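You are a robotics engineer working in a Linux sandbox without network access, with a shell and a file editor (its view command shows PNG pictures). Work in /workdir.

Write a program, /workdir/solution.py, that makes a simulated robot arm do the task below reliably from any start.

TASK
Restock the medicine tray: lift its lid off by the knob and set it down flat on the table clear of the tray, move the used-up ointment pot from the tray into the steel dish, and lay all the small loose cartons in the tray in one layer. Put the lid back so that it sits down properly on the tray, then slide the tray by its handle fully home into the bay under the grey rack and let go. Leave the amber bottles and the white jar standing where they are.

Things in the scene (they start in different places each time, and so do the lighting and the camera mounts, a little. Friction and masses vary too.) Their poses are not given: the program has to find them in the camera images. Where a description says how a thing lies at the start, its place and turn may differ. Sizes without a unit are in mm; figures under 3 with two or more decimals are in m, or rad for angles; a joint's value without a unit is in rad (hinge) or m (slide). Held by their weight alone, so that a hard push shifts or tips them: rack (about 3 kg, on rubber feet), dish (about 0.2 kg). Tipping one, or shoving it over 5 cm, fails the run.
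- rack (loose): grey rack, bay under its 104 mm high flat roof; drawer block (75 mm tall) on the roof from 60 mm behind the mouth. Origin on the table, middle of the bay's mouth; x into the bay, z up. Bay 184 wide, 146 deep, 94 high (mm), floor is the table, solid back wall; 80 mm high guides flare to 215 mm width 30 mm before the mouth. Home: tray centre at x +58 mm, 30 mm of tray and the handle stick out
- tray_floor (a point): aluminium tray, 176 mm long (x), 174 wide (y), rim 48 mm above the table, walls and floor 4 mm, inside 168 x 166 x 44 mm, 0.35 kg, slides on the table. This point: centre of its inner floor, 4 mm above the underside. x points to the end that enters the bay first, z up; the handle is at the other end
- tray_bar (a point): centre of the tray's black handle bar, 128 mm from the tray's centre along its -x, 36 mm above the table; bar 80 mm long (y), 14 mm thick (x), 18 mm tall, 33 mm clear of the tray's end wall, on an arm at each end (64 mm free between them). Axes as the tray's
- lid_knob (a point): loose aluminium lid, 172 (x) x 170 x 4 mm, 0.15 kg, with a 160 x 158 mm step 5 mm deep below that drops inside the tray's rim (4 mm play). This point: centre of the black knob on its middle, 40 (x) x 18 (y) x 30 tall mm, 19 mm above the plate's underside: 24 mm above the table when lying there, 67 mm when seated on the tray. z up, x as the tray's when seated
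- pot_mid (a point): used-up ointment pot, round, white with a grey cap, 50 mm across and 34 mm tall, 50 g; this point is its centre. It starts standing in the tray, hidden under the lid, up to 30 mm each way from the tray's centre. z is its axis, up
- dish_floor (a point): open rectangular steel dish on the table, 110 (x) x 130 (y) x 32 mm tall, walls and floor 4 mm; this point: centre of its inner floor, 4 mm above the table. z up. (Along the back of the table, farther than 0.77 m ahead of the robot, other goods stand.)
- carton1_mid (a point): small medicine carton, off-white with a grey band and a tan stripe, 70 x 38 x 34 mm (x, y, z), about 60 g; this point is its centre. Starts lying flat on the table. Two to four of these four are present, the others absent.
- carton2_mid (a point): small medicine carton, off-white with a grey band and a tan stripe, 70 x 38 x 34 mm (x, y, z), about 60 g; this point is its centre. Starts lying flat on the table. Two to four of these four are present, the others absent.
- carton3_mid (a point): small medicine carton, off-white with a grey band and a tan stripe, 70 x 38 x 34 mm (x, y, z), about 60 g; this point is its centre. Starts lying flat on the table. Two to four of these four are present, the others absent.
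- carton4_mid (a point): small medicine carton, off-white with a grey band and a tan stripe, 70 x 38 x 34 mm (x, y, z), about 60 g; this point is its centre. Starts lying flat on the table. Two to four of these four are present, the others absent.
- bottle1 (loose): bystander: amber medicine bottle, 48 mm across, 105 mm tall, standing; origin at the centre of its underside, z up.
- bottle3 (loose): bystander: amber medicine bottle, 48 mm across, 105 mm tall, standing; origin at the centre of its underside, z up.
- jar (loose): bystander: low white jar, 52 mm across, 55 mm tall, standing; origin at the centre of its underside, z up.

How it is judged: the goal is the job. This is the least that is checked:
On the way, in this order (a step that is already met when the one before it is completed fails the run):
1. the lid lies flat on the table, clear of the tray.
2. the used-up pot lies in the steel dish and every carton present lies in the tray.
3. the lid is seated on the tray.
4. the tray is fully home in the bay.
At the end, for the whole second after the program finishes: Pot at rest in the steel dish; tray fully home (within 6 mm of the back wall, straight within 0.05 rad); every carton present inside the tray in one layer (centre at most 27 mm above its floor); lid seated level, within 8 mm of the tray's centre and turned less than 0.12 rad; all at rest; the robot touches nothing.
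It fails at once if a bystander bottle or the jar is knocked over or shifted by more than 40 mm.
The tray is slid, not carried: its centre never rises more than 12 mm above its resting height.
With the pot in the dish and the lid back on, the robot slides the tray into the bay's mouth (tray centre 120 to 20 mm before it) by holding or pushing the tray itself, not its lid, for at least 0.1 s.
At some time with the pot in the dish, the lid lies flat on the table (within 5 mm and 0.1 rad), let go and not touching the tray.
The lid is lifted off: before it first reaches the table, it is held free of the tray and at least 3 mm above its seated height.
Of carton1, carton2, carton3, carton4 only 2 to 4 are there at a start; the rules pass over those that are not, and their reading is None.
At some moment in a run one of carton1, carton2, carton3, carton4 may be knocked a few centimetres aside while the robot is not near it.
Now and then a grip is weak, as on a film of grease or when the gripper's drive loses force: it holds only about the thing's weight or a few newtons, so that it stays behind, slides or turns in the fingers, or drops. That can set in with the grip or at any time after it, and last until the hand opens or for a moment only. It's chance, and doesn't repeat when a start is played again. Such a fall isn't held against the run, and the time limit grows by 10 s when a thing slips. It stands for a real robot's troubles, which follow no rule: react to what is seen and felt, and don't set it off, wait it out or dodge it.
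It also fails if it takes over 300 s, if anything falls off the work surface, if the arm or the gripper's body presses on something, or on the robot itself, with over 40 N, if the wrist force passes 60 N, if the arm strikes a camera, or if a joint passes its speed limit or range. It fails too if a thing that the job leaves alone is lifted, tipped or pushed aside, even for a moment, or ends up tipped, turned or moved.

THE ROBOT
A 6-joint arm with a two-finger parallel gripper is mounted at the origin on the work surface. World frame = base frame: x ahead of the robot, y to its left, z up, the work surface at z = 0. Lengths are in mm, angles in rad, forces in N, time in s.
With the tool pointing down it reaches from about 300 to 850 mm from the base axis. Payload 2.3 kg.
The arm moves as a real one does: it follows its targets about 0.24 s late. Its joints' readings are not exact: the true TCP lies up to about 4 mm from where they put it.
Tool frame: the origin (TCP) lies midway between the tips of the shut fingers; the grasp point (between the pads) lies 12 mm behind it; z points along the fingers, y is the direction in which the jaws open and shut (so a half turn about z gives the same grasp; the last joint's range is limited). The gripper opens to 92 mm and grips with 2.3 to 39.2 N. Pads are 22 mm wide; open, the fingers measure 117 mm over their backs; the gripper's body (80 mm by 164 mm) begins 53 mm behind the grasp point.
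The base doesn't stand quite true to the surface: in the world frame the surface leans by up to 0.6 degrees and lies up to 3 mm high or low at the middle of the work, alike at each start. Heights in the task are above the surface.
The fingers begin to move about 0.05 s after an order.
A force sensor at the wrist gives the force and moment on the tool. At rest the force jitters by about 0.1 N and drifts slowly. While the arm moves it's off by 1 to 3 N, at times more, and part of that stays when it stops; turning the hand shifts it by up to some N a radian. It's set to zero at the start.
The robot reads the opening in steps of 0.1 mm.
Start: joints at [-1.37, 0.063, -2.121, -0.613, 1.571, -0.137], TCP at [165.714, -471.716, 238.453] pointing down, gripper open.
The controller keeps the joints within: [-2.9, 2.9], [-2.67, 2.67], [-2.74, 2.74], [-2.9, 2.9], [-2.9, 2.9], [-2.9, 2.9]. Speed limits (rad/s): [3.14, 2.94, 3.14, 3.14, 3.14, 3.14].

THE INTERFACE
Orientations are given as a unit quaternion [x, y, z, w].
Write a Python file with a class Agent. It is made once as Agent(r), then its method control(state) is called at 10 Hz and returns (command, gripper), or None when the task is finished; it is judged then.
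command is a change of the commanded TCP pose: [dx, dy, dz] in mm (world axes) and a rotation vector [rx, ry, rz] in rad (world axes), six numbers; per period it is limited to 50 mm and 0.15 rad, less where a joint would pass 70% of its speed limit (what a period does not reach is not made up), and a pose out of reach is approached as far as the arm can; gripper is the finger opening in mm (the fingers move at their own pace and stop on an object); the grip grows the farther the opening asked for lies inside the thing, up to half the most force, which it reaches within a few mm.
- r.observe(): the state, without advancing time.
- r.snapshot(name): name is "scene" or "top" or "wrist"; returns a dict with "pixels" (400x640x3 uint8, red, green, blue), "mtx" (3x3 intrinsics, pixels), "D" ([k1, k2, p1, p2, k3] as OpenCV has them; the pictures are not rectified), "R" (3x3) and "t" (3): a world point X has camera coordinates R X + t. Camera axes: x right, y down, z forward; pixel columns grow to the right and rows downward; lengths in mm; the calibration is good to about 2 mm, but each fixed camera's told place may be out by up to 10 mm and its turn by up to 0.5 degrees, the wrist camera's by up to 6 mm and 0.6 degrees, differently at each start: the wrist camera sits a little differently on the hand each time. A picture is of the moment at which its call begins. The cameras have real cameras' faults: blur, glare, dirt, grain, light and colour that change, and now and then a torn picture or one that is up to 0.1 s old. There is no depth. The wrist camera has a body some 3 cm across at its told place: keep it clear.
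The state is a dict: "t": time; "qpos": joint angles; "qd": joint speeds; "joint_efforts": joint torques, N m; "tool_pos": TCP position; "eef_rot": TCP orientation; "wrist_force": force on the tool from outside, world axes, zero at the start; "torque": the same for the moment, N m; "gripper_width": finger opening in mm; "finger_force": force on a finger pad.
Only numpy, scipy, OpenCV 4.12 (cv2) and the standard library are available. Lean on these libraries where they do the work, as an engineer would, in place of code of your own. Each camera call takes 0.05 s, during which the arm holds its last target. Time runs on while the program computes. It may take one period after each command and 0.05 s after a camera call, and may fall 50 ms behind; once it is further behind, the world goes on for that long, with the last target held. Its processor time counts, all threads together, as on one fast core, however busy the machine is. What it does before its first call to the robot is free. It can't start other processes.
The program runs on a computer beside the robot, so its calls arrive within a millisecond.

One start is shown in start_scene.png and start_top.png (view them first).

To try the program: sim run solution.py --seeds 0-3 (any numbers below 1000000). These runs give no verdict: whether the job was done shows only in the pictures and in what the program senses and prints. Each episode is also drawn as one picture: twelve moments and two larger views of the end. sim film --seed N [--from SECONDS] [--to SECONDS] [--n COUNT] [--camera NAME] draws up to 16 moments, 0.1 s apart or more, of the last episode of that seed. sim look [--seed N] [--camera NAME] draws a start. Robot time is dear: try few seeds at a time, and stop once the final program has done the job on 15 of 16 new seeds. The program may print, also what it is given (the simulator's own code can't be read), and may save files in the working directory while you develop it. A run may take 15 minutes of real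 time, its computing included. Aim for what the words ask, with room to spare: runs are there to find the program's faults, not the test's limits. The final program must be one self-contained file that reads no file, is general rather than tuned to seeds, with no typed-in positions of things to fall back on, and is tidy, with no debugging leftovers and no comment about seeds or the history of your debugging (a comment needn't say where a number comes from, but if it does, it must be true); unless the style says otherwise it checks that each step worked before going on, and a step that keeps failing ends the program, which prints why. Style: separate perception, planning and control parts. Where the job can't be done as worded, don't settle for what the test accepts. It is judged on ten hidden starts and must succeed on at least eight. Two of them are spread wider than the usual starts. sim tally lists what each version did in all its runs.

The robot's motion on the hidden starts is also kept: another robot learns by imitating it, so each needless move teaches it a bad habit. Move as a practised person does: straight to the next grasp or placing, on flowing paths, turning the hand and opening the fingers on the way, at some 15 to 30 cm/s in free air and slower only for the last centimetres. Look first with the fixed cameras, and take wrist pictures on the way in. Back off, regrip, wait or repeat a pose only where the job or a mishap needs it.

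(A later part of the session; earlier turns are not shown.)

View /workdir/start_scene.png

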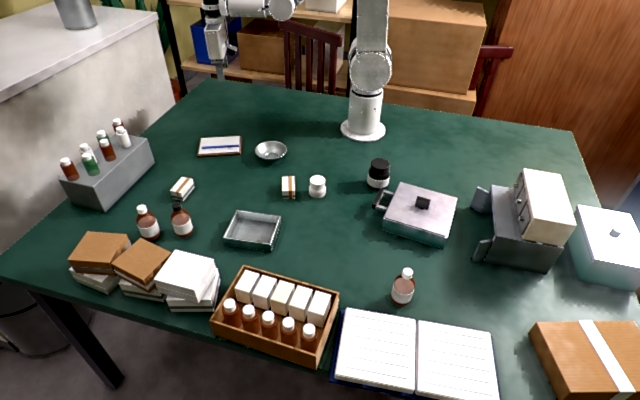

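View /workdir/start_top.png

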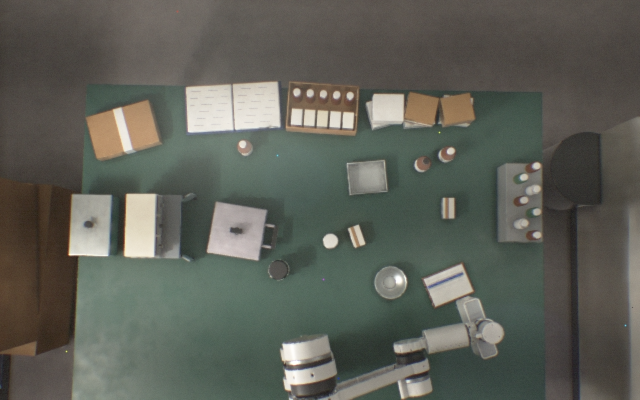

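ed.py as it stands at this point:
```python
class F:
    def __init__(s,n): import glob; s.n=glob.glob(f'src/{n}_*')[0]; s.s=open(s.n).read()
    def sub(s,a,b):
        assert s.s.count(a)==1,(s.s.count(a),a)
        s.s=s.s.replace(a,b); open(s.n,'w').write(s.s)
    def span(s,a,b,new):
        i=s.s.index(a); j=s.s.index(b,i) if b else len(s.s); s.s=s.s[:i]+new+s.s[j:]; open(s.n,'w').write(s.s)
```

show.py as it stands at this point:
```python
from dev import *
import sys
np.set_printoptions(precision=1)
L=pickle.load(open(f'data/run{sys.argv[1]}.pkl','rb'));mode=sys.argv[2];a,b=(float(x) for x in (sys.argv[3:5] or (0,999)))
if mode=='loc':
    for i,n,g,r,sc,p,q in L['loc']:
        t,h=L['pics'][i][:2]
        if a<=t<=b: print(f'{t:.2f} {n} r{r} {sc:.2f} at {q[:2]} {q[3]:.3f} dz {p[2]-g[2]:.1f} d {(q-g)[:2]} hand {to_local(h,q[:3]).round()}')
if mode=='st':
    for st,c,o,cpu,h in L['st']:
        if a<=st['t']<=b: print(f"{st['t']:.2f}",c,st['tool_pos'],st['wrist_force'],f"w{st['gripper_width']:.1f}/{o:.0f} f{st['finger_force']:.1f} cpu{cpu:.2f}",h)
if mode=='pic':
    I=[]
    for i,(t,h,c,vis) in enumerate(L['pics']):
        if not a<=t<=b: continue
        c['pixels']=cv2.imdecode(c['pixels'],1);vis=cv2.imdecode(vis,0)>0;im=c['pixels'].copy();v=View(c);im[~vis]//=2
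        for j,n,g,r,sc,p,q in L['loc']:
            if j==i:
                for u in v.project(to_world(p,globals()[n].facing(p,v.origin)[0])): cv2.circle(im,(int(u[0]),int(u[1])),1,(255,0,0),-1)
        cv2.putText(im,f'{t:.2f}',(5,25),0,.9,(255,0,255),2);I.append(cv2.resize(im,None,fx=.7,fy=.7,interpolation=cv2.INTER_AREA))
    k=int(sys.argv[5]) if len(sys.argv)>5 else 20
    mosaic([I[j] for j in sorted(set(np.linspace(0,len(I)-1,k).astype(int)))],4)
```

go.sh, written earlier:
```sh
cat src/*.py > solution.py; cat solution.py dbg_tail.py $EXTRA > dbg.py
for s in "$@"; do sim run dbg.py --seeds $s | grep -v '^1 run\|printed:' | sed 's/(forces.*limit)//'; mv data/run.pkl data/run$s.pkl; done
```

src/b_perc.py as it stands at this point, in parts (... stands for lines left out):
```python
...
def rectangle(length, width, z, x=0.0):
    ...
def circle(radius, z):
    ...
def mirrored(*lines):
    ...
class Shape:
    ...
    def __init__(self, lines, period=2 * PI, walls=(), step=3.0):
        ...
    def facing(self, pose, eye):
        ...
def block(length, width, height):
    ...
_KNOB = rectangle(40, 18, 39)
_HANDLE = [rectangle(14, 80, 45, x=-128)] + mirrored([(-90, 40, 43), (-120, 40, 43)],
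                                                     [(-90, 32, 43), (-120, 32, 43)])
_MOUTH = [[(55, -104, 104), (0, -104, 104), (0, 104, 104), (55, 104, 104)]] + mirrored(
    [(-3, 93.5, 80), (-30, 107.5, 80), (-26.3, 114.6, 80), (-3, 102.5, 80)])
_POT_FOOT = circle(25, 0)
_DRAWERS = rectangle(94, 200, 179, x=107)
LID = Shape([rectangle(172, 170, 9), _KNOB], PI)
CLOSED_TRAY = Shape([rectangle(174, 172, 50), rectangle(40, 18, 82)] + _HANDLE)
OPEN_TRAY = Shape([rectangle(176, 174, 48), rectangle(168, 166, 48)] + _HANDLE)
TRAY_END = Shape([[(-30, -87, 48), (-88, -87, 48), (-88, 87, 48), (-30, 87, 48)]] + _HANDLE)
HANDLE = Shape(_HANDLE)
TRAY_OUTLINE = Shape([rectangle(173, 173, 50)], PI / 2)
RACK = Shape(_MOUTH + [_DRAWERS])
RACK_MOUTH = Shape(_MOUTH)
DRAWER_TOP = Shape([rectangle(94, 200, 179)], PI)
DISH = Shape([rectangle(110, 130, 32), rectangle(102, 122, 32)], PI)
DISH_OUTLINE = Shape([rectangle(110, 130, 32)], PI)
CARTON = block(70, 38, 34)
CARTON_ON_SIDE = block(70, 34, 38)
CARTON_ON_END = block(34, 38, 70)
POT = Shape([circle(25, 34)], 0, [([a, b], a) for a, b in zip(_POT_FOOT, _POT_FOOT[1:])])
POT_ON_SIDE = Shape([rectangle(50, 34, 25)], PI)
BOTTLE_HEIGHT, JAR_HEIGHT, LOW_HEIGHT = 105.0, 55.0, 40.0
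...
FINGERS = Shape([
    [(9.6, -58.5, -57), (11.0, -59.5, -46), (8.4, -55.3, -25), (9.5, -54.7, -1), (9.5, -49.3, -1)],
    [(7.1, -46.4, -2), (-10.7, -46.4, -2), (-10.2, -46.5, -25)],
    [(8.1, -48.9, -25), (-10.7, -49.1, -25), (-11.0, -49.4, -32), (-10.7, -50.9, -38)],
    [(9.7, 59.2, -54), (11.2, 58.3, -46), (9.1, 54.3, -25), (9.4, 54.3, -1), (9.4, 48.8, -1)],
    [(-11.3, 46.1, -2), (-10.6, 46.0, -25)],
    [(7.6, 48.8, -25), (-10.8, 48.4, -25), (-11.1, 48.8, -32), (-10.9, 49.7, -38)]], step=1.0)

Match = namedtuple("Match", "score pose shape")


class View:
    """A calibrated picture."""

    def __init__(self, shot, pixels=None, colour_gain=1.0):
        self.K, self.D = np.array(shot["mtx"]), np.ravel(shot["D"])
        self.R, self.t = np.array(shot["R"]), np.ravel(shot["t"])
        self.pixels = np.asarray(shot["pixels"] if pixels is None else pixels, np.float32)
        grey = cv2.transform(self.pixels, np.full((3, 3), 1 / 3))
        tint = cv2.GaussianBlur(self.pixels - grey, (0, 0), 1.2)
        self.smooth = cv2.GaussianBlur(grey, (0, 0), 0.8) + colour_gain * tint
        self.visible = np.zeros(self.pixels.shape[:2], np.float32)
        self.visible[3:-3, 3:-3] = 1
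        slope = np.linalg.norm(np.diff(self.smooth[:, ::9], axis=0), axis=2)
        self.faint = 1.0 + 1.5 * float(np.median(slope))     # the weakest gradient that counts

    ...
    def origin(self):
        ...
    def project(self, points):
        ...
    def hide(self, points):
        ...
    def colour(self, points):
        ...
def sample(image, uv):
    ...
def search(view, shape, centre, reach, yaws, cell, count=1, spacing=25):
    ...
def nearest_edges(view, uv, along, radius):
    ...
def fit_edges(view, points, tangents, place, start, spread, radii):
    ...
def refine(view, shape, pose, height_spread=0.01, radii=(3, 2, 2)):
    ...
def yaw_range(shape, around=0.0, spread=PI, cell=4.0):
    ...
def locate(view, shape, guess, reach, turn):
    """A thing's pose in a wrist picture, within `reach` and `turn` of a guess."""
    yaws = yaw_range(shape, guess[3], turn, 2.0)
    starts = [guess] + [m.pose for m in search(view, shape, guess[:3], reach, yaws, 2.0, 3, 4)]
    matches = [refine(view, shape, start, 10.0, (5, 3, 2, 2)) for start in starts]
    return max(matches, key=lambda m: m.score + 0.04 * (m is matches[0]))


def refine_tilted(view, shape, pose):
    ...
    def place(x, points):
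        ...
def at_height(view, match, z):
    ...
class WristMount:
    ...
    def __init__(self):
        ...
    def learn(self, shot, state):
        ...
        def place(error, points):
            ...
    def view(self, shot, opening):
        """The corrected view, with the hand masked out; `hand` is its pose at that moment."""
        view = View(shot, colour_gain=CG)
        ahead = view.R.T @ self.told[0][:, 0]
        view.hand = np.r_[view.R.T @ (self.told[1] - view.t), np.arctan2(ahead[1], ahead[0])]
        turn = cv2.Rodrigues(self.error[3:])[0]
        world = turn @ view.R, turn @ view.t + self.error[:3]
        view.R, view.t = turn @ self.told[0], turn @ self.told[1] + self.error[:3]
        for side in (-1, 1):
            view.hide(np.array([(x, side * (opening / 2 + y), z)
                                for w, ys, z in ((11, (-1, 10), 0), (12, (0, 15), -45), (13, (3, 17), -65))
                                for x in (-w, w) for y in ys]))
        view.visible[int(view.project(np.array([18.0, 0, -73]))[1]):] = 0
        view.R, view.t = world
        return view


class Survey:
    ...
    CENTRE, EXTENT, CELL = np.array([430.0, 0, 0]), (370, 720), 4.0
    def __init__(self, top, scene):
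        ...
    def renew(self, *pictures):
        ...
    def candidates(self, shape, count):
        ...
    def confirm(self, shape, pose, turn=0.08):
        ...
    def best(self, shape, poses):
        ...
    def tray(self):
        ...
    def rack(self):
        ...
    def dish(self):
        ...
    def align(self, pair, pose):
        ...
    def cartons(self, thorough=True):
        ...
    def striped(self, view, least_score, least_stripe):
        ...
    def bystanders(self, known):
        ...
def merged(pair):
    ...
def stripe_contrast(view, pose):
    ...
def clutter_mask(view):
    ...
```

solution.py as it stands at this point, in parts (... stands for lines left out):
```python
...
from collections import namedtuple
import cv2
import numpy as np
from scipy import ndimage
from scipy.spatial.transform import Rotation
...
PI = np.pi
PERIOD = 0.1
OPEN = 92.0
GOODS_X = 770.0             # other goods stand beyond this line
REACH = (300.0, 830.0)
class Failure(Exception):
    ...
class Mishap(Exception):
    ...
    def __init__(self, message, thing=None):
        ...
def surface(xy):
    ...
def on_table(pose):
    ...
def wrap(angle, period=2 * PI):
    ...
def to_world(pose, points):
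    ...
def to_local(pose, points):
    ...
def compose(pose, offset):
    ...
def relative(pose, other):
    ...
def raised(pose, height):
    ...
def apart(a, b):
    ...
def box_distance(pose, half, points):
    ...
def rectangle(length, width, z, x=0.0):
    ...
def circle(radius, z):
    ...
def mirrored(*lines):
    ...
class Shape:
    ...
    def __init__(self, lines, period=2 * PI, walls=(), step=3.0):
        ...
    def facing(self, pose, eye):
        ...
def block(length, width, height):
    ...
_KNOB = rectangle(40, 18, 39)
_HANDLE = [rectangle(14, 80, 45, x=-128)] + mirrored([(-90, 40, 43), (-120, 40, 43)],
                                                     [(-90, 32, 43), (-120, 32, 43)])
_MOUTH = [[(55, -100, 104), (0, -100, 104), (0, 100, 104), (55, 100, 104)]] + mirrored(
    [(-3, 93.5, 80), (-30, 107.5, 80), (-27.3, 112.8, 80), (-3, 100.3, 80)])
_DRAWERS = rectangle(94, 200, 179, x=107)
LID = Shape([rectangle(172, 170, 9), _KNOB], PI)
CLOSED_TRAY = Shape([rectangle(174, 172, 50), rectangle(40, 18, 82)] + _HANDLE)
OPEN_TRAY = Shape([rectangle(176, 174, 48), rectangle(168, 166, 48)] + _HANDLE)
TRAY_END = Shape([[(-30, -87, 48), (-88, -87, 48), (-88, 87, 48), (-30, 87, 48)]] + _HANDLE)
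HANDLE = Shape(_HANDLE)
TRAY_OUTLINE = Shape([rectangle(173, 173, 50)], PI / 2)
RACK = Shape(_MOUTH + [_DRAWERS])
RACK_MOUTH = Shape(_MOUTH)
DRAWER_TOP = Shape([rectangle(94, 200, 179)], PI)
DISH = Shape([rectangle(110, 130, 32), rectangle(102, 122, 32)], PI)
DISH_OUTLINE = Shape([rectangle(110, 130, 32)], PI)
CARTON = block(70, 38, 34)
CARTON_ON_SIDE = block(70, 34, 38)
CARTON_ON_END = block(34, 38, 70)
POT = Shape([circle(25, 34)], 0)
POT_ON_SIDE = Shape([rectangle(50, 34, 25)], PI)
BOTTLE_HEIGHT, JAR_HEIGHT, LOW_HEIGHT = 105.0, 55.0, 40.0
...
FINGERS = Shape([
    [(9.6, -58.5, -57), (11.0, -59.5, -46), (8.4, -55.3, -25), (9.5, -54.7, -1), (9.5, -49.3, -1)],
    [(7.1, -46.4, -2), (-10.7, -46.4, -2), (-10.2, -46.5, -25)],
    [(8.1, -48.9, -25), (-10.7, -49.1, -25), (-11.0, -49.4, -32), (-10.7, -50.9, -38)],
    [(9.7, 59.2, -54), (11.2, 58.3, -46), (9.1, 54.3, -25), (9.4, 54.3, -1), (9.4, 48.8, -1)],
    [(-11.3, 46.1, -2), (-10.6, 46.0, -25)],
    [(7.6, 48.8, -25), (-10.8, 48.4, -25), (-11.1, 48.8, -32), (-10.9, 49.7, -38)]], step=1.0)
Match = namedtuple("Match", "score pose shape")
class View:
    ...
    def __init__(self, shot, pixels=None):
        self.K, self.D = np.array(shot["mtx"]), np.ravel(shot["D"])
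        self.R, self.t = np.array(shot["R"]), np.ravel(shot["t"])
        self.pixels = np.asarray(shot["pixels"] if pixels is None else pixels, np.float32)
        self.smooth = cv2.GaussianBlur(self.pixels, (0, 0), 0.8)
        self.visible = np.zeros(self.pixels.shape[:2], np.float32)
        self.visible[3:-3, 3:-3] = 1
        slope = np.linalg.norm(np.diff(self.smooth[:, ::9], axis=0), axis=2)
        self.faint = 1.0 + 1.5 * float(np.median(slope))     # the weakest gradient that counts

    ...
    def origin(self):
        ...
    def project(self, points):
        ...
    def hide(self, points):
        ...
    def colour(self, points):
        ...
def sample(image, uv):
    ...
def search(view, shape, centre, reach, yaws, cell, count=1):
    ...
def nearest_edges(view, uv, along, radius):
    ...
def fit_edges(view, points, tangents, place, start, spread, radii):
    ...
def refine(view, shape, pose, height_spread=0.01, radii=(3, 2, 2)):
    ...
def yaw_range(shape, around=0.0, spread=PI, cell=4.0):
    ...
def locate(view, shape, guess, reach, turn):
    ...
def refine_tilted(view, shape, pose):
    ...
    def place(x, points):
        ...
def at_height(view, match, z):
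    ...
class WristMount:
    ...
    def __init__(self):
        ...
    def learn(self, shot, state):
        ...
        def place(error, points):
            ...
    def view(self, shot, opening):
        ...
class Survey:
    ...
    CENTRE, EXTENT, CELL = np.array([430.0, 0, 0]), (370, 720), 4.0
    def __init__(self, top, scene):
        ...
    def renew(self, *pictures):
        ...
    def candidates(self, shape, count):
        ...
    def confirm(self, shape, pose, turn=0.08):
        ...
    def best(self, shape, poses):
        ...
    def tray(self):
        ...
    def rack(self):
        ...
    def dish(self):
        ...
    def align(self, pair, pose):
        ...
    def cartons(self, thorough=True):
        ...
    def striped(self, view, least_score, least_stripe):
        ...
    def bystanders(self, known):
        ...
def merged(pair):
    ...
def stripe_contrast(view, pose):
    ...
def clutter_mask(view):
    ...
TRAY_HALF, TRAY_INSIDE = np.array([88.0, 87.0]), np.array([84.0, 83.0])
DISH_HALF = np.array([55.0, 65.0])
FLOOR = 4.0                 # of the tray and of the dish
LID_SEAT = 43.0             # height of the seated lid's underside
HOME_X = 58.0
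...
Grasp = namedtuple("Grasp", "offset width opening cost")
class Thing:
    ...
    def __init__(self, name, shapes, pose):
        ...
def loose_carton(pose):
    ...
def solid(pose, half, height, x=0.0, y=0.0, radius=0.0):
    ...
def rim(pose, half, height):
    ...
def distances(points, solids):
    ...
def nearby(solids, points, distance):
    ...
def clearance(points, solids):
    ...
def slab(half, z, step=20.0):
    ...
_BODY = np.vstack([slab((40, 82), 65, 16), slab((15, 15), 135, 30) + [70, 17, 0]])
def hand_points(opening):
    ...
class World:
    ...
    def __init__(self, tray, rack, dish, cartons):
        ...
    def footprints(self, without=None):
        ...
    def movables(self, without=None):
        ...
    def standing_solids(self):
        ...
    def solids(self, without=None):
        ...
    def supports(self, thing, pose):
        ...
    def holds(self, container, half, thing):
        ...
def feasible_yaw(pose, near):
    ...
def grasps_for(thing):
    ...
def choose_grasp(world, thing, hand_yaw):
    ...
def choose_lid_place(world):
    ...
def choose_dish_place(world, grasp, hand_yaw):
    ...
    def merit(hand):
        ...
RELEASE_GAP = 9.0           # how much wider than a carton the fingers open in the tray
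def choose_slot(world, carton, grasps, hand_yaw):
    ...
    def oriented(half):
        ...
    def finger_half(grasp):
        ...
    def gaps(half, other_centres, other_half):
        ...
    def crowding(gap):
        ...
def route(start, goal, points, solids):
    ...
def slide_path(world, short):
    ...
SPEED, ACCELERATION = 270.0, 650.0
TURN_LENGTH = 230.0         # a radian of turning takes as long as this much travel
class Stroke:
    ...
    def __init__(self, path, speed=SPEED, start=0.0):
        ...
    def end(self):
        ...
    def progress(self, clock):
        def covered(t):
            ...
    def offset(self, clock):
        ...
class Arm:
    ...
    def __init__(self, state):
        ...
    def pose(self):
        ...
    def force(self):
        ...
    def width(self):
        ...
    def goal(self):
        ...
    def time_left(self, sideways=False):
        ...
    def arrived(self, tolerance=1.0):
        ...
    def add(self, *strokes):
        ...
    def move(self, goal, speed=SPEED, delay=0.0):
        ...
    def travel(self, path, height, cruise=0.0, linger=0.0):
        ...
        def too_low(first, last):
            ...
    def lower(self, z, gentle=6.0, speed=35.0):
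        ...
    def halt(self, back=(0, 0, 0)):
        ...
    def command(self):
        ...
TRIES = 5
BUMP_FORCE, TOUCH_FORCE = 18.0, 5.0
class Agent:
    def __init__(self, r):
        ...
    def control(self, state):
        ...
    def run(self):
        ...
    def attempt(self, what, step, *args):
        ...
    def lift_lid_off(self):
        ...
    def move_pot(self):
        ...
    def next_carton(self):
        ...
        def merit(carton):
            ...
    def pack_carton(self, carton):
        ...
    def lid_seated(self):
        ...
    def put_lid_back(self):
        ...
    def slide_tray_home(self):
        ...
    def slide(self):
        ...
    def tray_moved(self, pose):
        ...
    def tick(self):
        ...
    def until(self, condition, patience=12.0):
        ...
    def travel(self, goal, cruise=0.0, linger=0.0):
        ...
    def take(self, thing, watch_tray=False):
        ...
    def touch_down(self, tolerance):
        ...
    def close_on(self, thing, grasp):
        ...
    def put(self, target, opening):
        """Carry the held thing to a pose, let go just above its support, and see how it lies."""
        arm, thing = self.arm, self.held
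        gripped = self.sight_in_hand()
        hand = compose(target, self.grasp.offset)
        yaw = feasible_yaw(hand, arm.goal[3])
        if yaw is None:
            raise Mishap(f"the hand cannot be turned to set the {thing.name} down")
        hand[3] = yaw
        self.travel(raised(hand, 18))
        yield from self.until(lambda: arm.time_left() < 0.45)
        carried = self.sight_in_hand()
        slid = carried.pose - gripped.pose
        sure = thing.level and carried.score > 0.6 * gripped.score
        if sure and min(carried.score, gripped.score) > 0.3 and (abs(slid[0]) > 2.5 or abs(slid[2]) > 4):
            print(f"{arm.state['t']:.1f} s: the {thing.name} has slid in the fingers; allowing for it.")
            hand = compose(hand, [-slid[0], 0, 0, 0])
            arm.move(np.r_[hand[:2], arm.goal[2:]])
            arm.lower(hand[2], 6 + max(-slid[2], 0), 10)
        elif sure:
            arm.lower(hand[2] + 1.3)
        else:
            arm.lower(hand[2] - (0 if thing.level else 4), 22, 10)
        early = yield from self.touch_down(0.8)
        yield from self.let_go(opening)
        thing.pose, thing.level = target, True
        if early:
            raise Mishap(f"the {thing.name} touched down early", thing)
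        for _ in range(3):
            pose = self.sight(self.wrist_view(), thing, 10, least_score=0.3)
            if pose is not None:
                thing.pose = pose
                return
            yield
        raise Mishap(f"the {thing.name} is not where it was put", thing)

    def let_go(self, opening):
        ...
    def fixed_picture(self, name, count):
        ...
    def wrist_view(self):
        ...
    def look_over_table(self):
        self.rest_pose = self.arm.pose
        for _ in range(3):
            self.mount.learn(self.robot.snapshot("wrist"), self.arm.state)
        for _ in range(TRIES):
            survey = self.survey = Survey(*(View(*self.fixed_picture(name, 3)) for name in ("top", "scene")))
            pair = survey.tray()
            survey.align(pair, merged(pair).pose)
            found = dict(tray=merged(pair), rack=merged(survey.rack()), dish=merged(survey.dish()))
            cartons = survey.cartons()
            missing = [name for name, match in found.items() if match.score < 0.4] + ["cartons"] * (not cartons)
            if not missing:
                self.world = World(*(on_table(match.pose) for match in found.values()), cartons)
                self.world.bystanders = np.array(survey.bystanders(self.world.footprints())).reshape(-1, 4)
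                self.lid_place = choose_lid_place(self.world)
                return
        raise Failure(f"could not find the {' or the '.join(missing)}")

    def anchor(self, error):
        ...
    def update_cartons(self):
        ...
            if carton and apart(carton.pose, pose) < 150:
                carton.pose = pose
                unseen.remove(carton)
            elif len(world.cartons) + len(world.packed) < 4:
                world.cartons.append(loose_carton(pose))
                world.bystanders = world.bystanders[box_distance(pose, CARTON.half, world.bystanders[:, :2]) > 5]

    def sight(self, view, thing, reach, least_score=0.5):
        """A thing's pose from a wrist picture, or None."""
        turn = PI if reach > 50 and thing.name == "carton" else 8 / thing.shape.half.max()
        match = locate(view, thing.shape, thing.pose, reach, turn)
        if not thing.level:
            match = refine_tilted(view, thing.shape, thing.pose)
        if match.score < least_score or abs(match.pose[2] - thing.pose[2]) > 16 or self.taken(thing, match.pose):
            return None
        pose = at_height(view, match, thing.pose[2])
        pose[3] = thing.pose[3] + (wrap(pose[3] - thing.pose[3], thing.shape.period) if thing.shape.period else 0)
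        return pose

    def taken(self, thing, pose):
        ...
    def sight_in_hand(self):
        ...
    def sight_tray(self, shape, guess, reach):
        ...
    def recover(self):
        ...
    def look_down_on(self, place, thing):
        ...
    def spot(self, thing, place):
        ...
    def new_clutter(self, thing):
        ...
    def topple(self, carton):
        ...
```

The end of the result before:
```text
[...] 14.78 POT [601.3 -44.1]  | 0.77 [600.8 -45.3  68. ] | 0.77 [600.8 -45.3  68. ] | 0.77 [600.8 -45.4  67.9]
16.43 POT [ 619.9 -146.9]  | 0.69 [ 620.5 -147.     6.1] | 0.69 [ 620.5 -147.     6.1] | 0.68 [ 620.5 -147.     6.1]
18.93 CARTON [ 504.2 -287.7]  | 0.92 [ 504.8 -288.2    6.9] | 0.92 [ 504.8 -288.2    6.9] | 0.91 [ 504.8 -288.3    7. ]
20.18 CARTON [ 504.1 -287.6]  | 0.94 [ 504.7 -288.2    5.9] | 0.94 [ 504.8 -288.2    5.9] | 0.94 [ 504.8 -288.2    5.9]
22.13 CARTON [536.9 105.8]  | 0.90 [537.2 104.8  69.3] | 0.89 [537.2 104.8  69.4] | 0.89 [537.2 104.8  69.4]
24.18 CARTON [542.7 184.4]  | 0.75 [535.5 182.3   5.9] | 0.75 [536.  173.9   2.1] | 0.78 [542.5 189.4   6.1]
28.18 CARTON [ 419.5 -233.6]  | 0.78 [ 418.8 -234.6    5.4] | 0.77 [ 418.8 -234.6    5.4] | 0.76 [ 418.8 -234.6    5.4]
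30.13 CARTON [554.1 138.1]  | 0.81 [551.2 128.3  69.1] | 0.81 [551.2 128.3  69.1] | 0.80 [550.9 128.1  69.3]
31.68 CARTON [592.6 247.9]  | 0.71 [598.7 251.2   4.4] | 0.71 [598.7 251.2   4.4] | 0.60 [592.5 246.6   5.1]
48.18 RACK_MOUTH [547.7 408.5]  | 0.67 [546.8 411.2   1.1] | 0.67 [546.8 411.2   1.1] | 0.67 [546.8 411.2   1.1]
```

```bash
cd /workdir; python3 - <<'E'
from ed import F
f=F('b')
f.span('        grey = cv2.transform','        self.visible = np','        self.smooth = cv2.GaussianBlur(self.pixels, (0, 0), 0.8)\n')
f.sub(', colour_gain=1.0','');f.sub(', colour_gain=CG','')
f.sub('''    starts = [guess] + [m.pose for m in search(view, shape, guess[:3], reach, yaws, 2.0, 3, 4)]
''','''    starts = [guess] + [m.pose for m in (search(view, shape, guess[:3], reach, yaws, 2.0, 3, 4) if reach else [])]
''')
f=F('e')
f.sub('''        for _ in range(3):
            pose = self.sight(self.wrist_view(), thing, 10, least_score=0.3)
''','''        for reach in (0, 8, 8):
            pose = self.sight(self.wrist_view(), thing, reach, least_score=0.35)
''')
f.sub('least_score=0.5):','least_score=0.44):')
E
sh go.sh 0 5 8; for s in 0 5 8; do echo; python3 show.py $s loc | grep -v 'TRAY_END\|OPEN_\|CLOSED\|LID r[12]'; done
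```

```text
seed 0: ran (60.14 s, 0.74 s of it while the program computed)
  peaks : {'wrist_N': 13.34, 'joint_speed': 0.43}
    Done: the tray is restocked and home.
    packed [array([-37.68,  29.94,  -1.58]), array([33.78, 36.21, -3.14]), array([ 34.87, -35.84,   0.  ])] lid [-1.93 -0.13 43.   -0.  ] tray [58.48 -3.24 -0.38  0.01]
seed 0 drawn, picture: /workdir/pics/film_32_0.png
seed 5: ran (51.01 s, 0.96 s of it while the program computed)
  peaks : {'wrist_N': 11.31, 'joint_speed': 0.38}
    7.6 s: the lid may have shifted in the fingers; feeling the way down.
    Done: the tray is restocked and home.
    packed [array([-2.26, 24.23, -0.  ]), array([ -2.91, -41.08,  -3.13])] lid [-4.27  1.16 43.    0.  ] tray [58.7  -2.97 -0.47 -0.  ]
seed 5 drawn, picture: /workdir/pics/film_33_5.png
seed 8: ran (68.89 s, 0.74 s of it while the program computed)
  peaks : {'wrist_N': 10.42, 'joint_speed': 0.53}
    7.8 s: the lid may have shifted in the fingers; feeling the way down.
    Done: the tray is restocked and home.
    packed [array([-36.26,  36.26,  -3.13]), array([-35.89, -35.61,  -1.58]), array([ 35.65, -35.71,  -3.13]), array([42.55, 35.88, -1.58])] lid [-0.24  0.19 43.   -0.  ] tray [56.5  -3.22 -0.52 -0.01]
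seed 8 drawn, picture: /workdir/pics/film_34_8.png

9.14 LID r0 0.91 at [306.5 237.9] 1.540 dz 0.6 d [ 0.4 -0.3] hand [ -0.  -0. -19.]
10.29 POT r40 0.42 at [546.6 259.4] 0.000 dz -0.3 d [32.7 21.1] hand [  22. -125. -118.]
10.44 POT r40 0.38 at [544.8 258. ] 0.000 dz -1.6 d [31.  19.8] hand [  20.  -86. -119.]
10.59 POT r40 0.48 at [541.1 257.7] 0.000 dz -0.4 d [27.3 19.4] hand [  19.  -56. -119.]
10.74 POT r40 0.70 at [542.9 258.4] 1.546 dz -4.2 d [1.8 0.7] hand [  20.  -40. -117.]
10.89 POT r10 0.84 at [543.3 258.5] 1.546 dz -2.4 d [0.4 0.1] hand [  20.  -33. -107.]
11.04 POT r10 0.80 at [543.2 258.6] 1.545 dz -2.2 d [-0.1  0.1] hand [ 19. -31. -92.]
11.19 POT r10 0.74 at [543.3 258.7] 1.545 dz -2.1 d [0.1 0.1] hand [ 16. -29. -77.]
11.34 POT r10 0.75 at [543.6 258.4] 1.545 dz -1.1 d [ 0.3 -0.3] hand [ 12. -28. -68.]
11.49 POT r10 0.72 at [543.7 258.4] 1.545 dz -1.7 d [ 0.1 -0.1] hand [  7. -26. -66.]
11.64 POT r10 0.70 at [544.  258.4] 1.545 dz -1.4 d [0.2 0.1] hand [  3. -23. -66.]
11.79 POT r10 0.72 at [544.1 258.2] 1.545 dz -1.0 d [ 0.2 -0.2] hand [  0. -19. -66.]
11.94 POT r10 0.72 at [544.3 258.4] 1.545 dz -1.1 d [0.1 0.2] hand [ -2. -15. -65.]
12.09 POT r10 0.72 at [544.2 258.6] 1.545 dz -1.7 d [-0.1  0.2] hand [ -2. -10. -65.]
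12.24 POT r10 0.72 at [544.3 258.7] 1.545 dz -1.4 d [0.1 0.1] hand [ -1.  -6. -65.]
12.39 POT r10 0.73 at [544.3 258.8] 1.545 dz -1.2 d [0.1 0.1] hand [ -0.  -3. -65.]
12.54 POT r10 0.73 at [544.3 258.8] 1.545 dz -1.2 d [-0.   0.1] hand [  0.  -2. -65.]
12.69 POT r10 0.74 at [544.3 258.8] 1.545 dz -1.2 d [0. 0.] hand [  0.  -1. -65.]
17.59 POT r0 0.45 at [ 633.2 -142.8] -0.599 dz -0.7 d [-0.2 -0.5] hand [  0.  -0. -13.]
18.84 CARTON r24 0.61 at [ 457.3 -261.8] -0.388 dz 2.1 d [2.9 0.9] hand [ -72.  -51. -121.]
18.99 CARTON r24 0.52 at [ 456.1 -261.4] -0.400 dz -0.7 d [-1.2  0.4] hand [ -40.  -38. -122.]
19.14 CARTON r10 0.43 at [ 453.6 -261.8] -0.410 dz 2.4 d [-2.5 -0.4] hand [ -22.  -24. -122.]
19.29 CARTON r10 0.64 at [ 452.3 -263.2] -0.411 dz 19.6 d [-3.8 -1.8] hand [ -12.  -14. -120.]
19.44 CARTON r10 0.79 at [ 450.9 -261.8] -0.402 dz 6.7 d [-5.2 -0.4] hand [  -8.   -6. -113.]
19.59 CARTON r10 0.87 at [ 450.5 -262.2] -0.403 dz 7.5 d [-5.6 -0.8] hand [ -6.  -4. -98.]
19.74 CARTON r10 0.88 at [ 450.2 -262.3] -0.401 dz 7.5 d [-0.3 -0.1] hand [ -6.  -4. -83.]
24.59 CARTON r0 0.80 at [485.1 202.5] -0.039 dz 2.0 d [ 0.3 -0.1] hand [ -0.  -0. -13.]
27.09 CARTON r24 0.47 at [ 421.3 -354. ] -1.592 dz 12.6 d [-2.7  0.8] hand [  87.  -40. -128.]
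27.24 CARTON r24 0.57 at [ 422.9 -349.3] -1.599 dz 10.8 d [1.6 4.7] hand [  50.  -18. -128.]
27.39 CARTON r10 0.64 at [ 423.6 -357.1] -1.595 dz 12.7 d [ 0.7 -7.9] hand [  33.   -8. -127.]
27.54 CARTON r10 0.71 at [ 423.9 -352.8] -1.602 dz 10.5 d [0.3 4.4] hand [  14.   -1. -121.]
27.69 CARTON r10 0.77 at [ 424.2 -352.8] -1.591 dz 8.3 d [ 0.3 -0.1] hand [   5.    1. -108.]
27.84 CARTON r10 0.77 at [ 423.9 -353.6] -1.588 dz 8.2 d [-0.2 -0.7] hand [  2.   0. -93.]
27.99 CARTON r10 0.85 at [ 423.8 -353.5] -1.586 dz 7.3 d [-0.1  0. ] hand [  1.  -1. -79.]
33.84 CARTON r0 0.70 at [481.  274.1] -1.596 dz 0.9 d [-0.2 -0.7] hand [  0.  -0. -13.]
36.64 CARTON r24 0.43 at [ 530.6 -357.4] 0.399 dz -0.9 d [-7.6  8.1] hand [  54.   84. -128.]
36.79 CARTON r24 0.46 at [ 537.  -359.8] 0.369 dz 17.5 d [-1.2  5.8] hand [  29.   57. -128.]
36.94 CARTON r24 0.50 at [ 541.6 -368.5] 0.363 dz 7.2 d [ 3.4 -3. ] hand [  14.   42. -128.]
37.09 CARTON r24 0.52 at [ 541.7 -367.4] 0.372 dz 1.8 d [0.1 1.2] hand [   5.   21. -125.]
37.24 CARTON r10 0.58 at [ 540.4 -363.9] 0.370 dz 24.6 d [-1.4  3.5] hand [   1.    5. -115.]
37.39 CARTON r10 0.73 at [ 538.9 -364.7] 0.370 dz 12.1 d [-2.8  2.7] hand [   2.   -0. -100.]
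37.54 CARTON r10 0.75 at [ 538.9 -364.4] 0.372 dz 9.6 d [-2.8  3. ] hand [  2.  -3. -84.]
43.29 CARTON r0 0.79 at [553.1 273. ] 1.545 dz 2.5 d [-0.1  0.6] hand [ -1.  -0. -13.]
51.19 LID r0 0.88 at [516.2 237.3] 1.537 dz 0.5 d [ 0.3 -0.3] hand [ -1.   0. -20.]
58.79 RACK_MOUTH r14 0.68 at [550.7 404.8] 1.442 dz 1.8 d [-3.8 -0.1] hand [  70.    4. -121.]
58.79 HANDLE r14 0.78 at [559.8 461.3] 1.460 dz 0.8 d [-1.6 -1.1] hand [ 127.    1. -121.]

10.46 LID r0 0.91 at [348.1 275. ] 1.326 dz 1.1 d [-0.1 -2.9] hand [ -3.  -0. -18.]
11.71 POT r40 0.33 at [535.2 189. ] -0.000 dz 0.3 d [-23.7   1.1] hand [ -21.  -63. -124.]
11.86 POT r40 0.44 at [528.1 191.2] 0.000 dz -2.0 d [-30.7   3.3] hand [ -15.  -19. -125.]
12.01 POT r40 0.47 at [528.8 190.7] 1.332 dz -2.3 d [ 0.7 -0.4] hand [ -10.    5. -124.]
12.16 POT r10 0.66 at [530.5 189.9] 1.332 dz -0.5 d [ 1.7 -0.9] hand [  -7.   18. -117.]
12.31 POT r10 0.72 at [530.4 189.8] 1.332 dz -0.7 d [-0.1 -0. ] hand [  -5.   24. -104.]
12.46 POT r10 0.69 at [530.3 189.6] 1.332 dz -0.7 d [-0.1 -0.2] hand [ -3.  27. -89.]
12.61 POT r10 0.69 at [530.3 189.6] 1.332 dz -0.9 d [-0.  0.] hand [  0.  26. -76.]
12.76 POT r10 0.69 at [530.4 189.6] 1.332 dz -0.7 d [ 0.1 -0.1] hand [  3.  24. -68.]
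12.91 POT r10 0.65 at [530.5 189.6] 1.332 dz -0.6 d [0.1 0.1] hand [  5.  21. -66.]
13.06 POT r10 0.65 at [530.7 189.7] 1.332 dz -0.5 d [0.2 0.1] hand [  6.  19. -65.]
13.21 POT r10 0.61 at [530.7 189.9] 1.332 dz -1.1 d [-0.   0.2] hand [  7.  16. -65.]
13.36 POT r10 0.64 at [530.9 189.9] 1.332 dz -0.8 d [0.2 0.1] hand [  8.  13. -65.]
13.51 POT r10 0.71 at [531.  189.7] 1.332 dz -2.0 d [ 0.1 -0.2] hand [  7.  10. -65.]
13.66 POT r10 0.70 at [531.1 190. ] 1.332 dz -1.2 d [0.1 0.3] hand [  7.   8. -65.]
13.81 POT r10 0.73 at [531.2 189.9] 1.332 dz -2.0 d [ 0.1 -0.1] hand [  6.   6. -65.]
13.96 POT r10 0.75 at [531.4 189.9] 1.332 dz -1.8 d [0.2 0. ] hand [  5.   3. -65.]
14.11 POT r10 0.77 at [531.6 189.8] 1.332 dz -1.5 d [ 0.2 -0. ] hand [  3.   2. -65.]
14.26 POT r10 0.80 at [531.7 189.9] 1.332 dz -1.0 d [0.2 0.1] hand [  2.   0. -65.]
14.41 POT r10 0.78 at [531.8 190. ] 1.332 dz -0.7 d [0.  0.1] hand [  1.  -1. -65.]
14.56 POT r10 0.77 at [531.8 190. ] 1.332 dz -0.8 d [ 0. -0.] hand [  1.  -1. -65.]
19.46 POT r0 0.75 at [ 664.8 -248.2] -0.735 dz 0.5 d [-0.4 -0.4] hand [ -0.   0. -13.]
20.51 CARTON r24 0.54 at [ 549.9 -215.5] 1.421 dz -0.6 d [ 1.8 -1.4] hand [-26.  60. -98.]
20.66 CARTON r24 0.51 at [ 548.8 -218.4] 1.418 dz 1.6 d [-1.1 -3. ] hand [-15.  41. -98.]
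20.81 CARTON r10 0.70 at [ 547.6 -218.5] 1.419 dz 1.7 d [-1.2 -0.1] hand [ -7.  28. -98.]
20.96 CARTON r10 0.61 at [ 547.1 -218.5] 1.439 dz 1.5 d [-0.6 -0. ] hand [ -2.  17. -98.]
21.11 CARTON r10 0.58 at [ 545.6 -218.6] 1.445 dz 3.2 d [-1.5 -0. ] hand [ -1.   9. -98.]
21.26 CARTON r10 0.88 at [ 545.7 -218.5] 1.442 dz 1.4 d [0.1 0.1] hand [  0.   5. -97.]
21.41 CARTON r10 0.90 at [ 545.7 -218.5] 1.443 dz 1.1 d [ 0. -0.] hand [  1.   3. -90.]
21.56 CARTON r10 0.86 at [ 545.7 -218.9] 1.443 dz 2.9 d [ 0.  -0.4] hand [ -0.   1. -76.]
26.21 CARTON r0 0.86 at [537.4 193.6] 1.329 dz -0.2 d [0.4 0.5] hand [  1.   0. -13.]
28.71 CARTON r24 0.64 at [ 526.5 -379.1] -1.384 dz 17.0 d [-2.5 -5.2] hand [ -53.  -94. -128.]
28.86 CARTON r24 0.48 at [ 528.3 -373.5] -1.333 dz -1.5 d [-0.7  0.4] hand [ -27.  -58. -128.]
29.01 CARTON r24 0.56 at [ 526.  -373.2] -1.325 dz 10.0 d [-2.3  0.3] hand [ -16.  -32. -128.]
29.16 CARTON r10 0.86 at [ 526.6 -375. ] -1.326 dz 5.1 d [ 0.6 -1.8] hand [  -9.  -16. -124.]
29.31 CARTON r10 0.93 at [ 526.9 -376.5] -1.329 dz 3.9 d [ 0.3 -1.5] hand [  -3.   -9. -111.]
29.46 CARTON r10 0.92 at [ 526.7 -376.6] -1.329 dz 3.4 d [-0.2 -0.1] hand [ -1.  -5. -96.]
29.61 CARTON r10 0.90 at [ 526.5 -376.6] -1.329 dz 3.6 d [-0.1 -0. ] hand [ -1.  -2. -82.]
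34.76 CARTON r0 0.92 at [600.7 177.3] -1.801 dz 1.7 d [-0.5 -0.2] hand [ -1.  -0. -13.]
41.36 LID r0 0.82 at [559.3 186.1] 1.330 dz 3.5 d [-1.  -1.3] hand [ -2.   1. -20.]
49.66 RACK_MOUTH r14 0.71 at [566.  396.7] 1.518 dz 1.8 d [-2.7  1.8] hand [  70.    3. -121.]
49.66 HANDLE r14 0.84 at [572.3 452.7] 1.513 dz 1.2 d [ 0.3 -2.5] hand [ 126.   -1. -121.]

10.64 LID r0 0.72 at [310.9 290.6] 1.580 dz -0.4 d [0.1 0.3] hand [  0.   0. -18.]
11.89 POT r40 0.51 at [563.3 241.4] -0.001 dz 7.8 d [ 14.1 -18.9] hand [ -35. -112. -127.]
12.04 POT r40 0.54 at [566.6 240.5] 0.000 dz -3.7 d [ 3.2 -1. ] hand [ -31.  -77. -127.]
12.19 POT r10 0.42 at [567.7 239.4] 1.584 dz 1.2 d [ 1.1 -1.1] hand [ -27.  -50. -127.]
12.34 POT r10 0.45 at [566.7 239.4] 1.583 dz 1.9 d [ 0.1 -1.1] hand [ -19.  -26. -123.]
12.49 POT r10 0.63 at [568.3 238.5] 1.583 dz 4.1 d [ 1.6 -0.9] hand [ -10.  -12. -112.]
12.64 POT r10 0.75 at [567.9 238.7] 1.583 dz 2.0 d [-0.4  0.1] hand [ -4.  -5. -96.]
12.79 POT r10 0.75 at [567.7 238.7] 1.584 dz 1.4 d [-0.2  0. ] hand [ -1.  -2. -80.]
17.59 POT r0 0.69 at [ 663.2 -164.2] 0.557 dz -1.1 d [0.3 0.4] hand [  1.   0. -13.]
19.04 CARTON r24 0.59 at [ 493.7 -256.4] -0.865 dz -5.1 d [ 4.5 -0.8] hand [ -48.  -54. -117.]
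19.19 CARTON r24 0.60 at [ 492.9 -256.1] -0.878 dz -9.5 d [-0.8  0.3] hand [ -27.  -43. -117.]
19.34 CARTON r10 0.51 at [ 488.8 -254.3] -0.902 dz 8.5 d [-4.1  1.7] hand [ -19.  -31. -117.]
19.49 CARTON r10 0.58 at [ 486.8 -256.6] -0.886 dz 1.7 d [-6.1 -0.5] hand [ -11.  -23. -117.]
19.64 CARTON r10 0.61 at [ 488.6 -255.1] -0.849 dz 3.1 d [-4.3  1. ] hand [  -7.  -11. -116.]
19.79 CARTON r10 0.77 at [ 488.  -255.5] -0.876 dz 3.2 d [-0.6 -0.4] hand [  -6.   -7. -112.]
19.94 CARTON r10 0.90 at [ 488.  -255.4] -0.882 dz 3.1 d [0.  0.1] hand [ -4.  -4. -98.]
20.09 CARTON r10 0.87 at [ 488.  -255.4] -0.882 dz 2.7 d [-0.1  0.1] hand [ -1.  -2. -82.]
25.24 CARTON r0 0.71 at [513.2 221.2] -1.541 dz 0.9 d [ 0.1 -0.4] hand [ -0.  -0. -13.]
26.94 CARTON r24 0.37 at [ 445.2 -113.9] -0.245 dz 5.2 d [-1.8 -3.8] hand [  31.  -99. -127.]
27.09 CARTON r24 0.40 at [ 447.1 -113.6] -0.269 dz 8.2 d [ 0.1 -3.5] hand [   8.  -66. -127.]
27.24 CARTON r24 0.44 at [ 447.  -112.7] -0.278 dz 3.9 d [-0.  -2.7] hand [  -4.  -38. -127.]
27.39 CARTON r24 0.51 at [ 447.4 -108.7] -0.203 dz 3.5 d [0.4 1.4] hand [ -10.  -15. -124.]
27.54 CARTON r24 0.70 at [ 447.2 -108.9] -0.242 dz 4.4 d [-0.2 -0.2] hand [ -11.   -5. -113.]
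27.69 CARTON r10 0.86 at [ 447.1 -109.3] -0.250 dz 2.5 d [-0.  -0.4] hand [-11.  -2. -98.]
27.84 CARTON r10 0.91 at [ 447.2 -109.3] -0.250 dz 1.9 d [ 0. -0.] hand [ -9.  -2. -83.]
27.99 CARTON r10 0.91 at [ 447.4 -109.2] -0.252 dz 0.9 d [0.2 0.1] hand [ -4.  -1. -72.]
28.14 CARTON r10 0.90 at [ 447.3 -109.1] -0.254 dz 0.7 d [-0.   0.1] hand [ -1.  -0. -68.]
33.19 CARTON r0 0.85 at [585.  223.1] 0.017 dz 0.7 d [-0.   0.2] hand [ -1.   0. -13.]
35.89 CARTON r24 0.41 at [ 545.2 -378. ] -0.155 dz -0.4 d [0.3 1.2] hand [   2.  -84. -128.]
36.04 CARTON r24 0.45 at [ 540.7 -391.1] -0.195 dz 19.5 d [ -4.2 -11.8] hand [  -3.  -61. -128.]
36.19 CARTON r24 0.51 at [ 544.8 -377.9] -0.188 dz 1.7 d [-0.1  1.3] hand [  -1.  -22. -126.]
36.34 CARTON r24 0.57 at [ 544.7 -377.6] -0.154 dz 1.5 d [-0.1  0.4] hand [  -0.   -8. -117.]
36.49 CARTON r10 0.88 at [ 544.2 -379.2] -0.172 dz 3.6 d [-0.5 -1.6] hand [  -1.   -4. -102.]
36.64 CARTON r10 0.91 at [ 544.1 -379.1] -0.173 dz 3.1 d [-0.1  0. ] hand [ -1.  -2. -88.]
36.79 CARTON r10 0.95 at [ 544.1 -379.1] -0.172 dz 2.2 d [0.1 0. ] hand [ -0.  -1. -75.]
36.94 CARTON r10 0.93 at [ 544.2 -379.1] -0.174 dz 1.6 d [0.1 0.1] hand [  0.  -0. -68.]
42.89 CARTON r0 0.79 at [583.6 294.6] -1.541 dz -0.4 d [-0.1 -0.3] hand [ -0.  -0. -13.]
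45.89 CARTON r24 0.49 at [ 355.7 -367.8] -0.845 dz -0.5 d [ 0.7 -8.4] hand [  60.  -94. -128.]
46.04 CARTON r24 0.48 at [ 354.8 -364. ] -0.849 dz 12.1 d [-0.8  3.8] hand [  34.  -62. -128.]
46.19 CARTON r10 0.53 at [ 345.  -371.3] -0.846 dz -4.8 d [-9.8 -7.3] hand [  18.  -49. -128.]
46.34 CARTON r10 0.51 at [ 355.3 -360.9] -0.864 dz 8.1 d [10.3 10.4] hand [   7.  -15. -124.]
46.49 CARTON r10 0.59 at [ 349.1 -365.8] -0.826 dz 3.2 d [-6.2 -4.9] hand [   1.  -11. -113.]
46.64 CARTON r10 0.77 at [ 355.8 -359.7] -0.833 dz 2.9 d [6.7 6.1] hand [ -2.   6. -98.]
46.79 CARTON r10 0.86 at [ 355.8 -359.8] -0.832 dz 0.8 d [ 0.  -0.1] hand [ -1.   8. -83.]
46.94 CARTON r10 0.87 at [ 355.8 -359.9] -0.827 dz 0.4 d [ 0.  -0.1] hand [ -0.   7. -72.]
47.09 CARTON r10 0.86 at [ 355.8 -360. ] -0.827 dz 0.5 d [ 0. -0.] hand [ -0.   3. -68.]
47.24 CARTON r10 0.88 at [ 355.9 -360. ] -0.826 dz 0.0 d [ 0.1 -0. ] hand [ -1.   1. -67.]
53.19 CARTON r0 0.79 at [511.9 300. ] 0.010 dz -0.4 d [0.2 0.4] hand [ -1.   1. -13.]
59.79 LID r0 0.89 at [548.5 258. ] 1.591 dz -0.2 d [ 0.1 -0.3] hand [ -0.   0. -20.]
67.54 RACK_MOUTH r14 0.64 at [532.5 425.2] 1.640 dz -0.1 d [-2.8  2.6] hand [  72.    2. -121.]
67.54 HANDLE r14 0.71 at [531.8 481. ] 1.634 dz -1.2 d [-0.1 -0.8] hand [ 128.   -0. -121.]
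```

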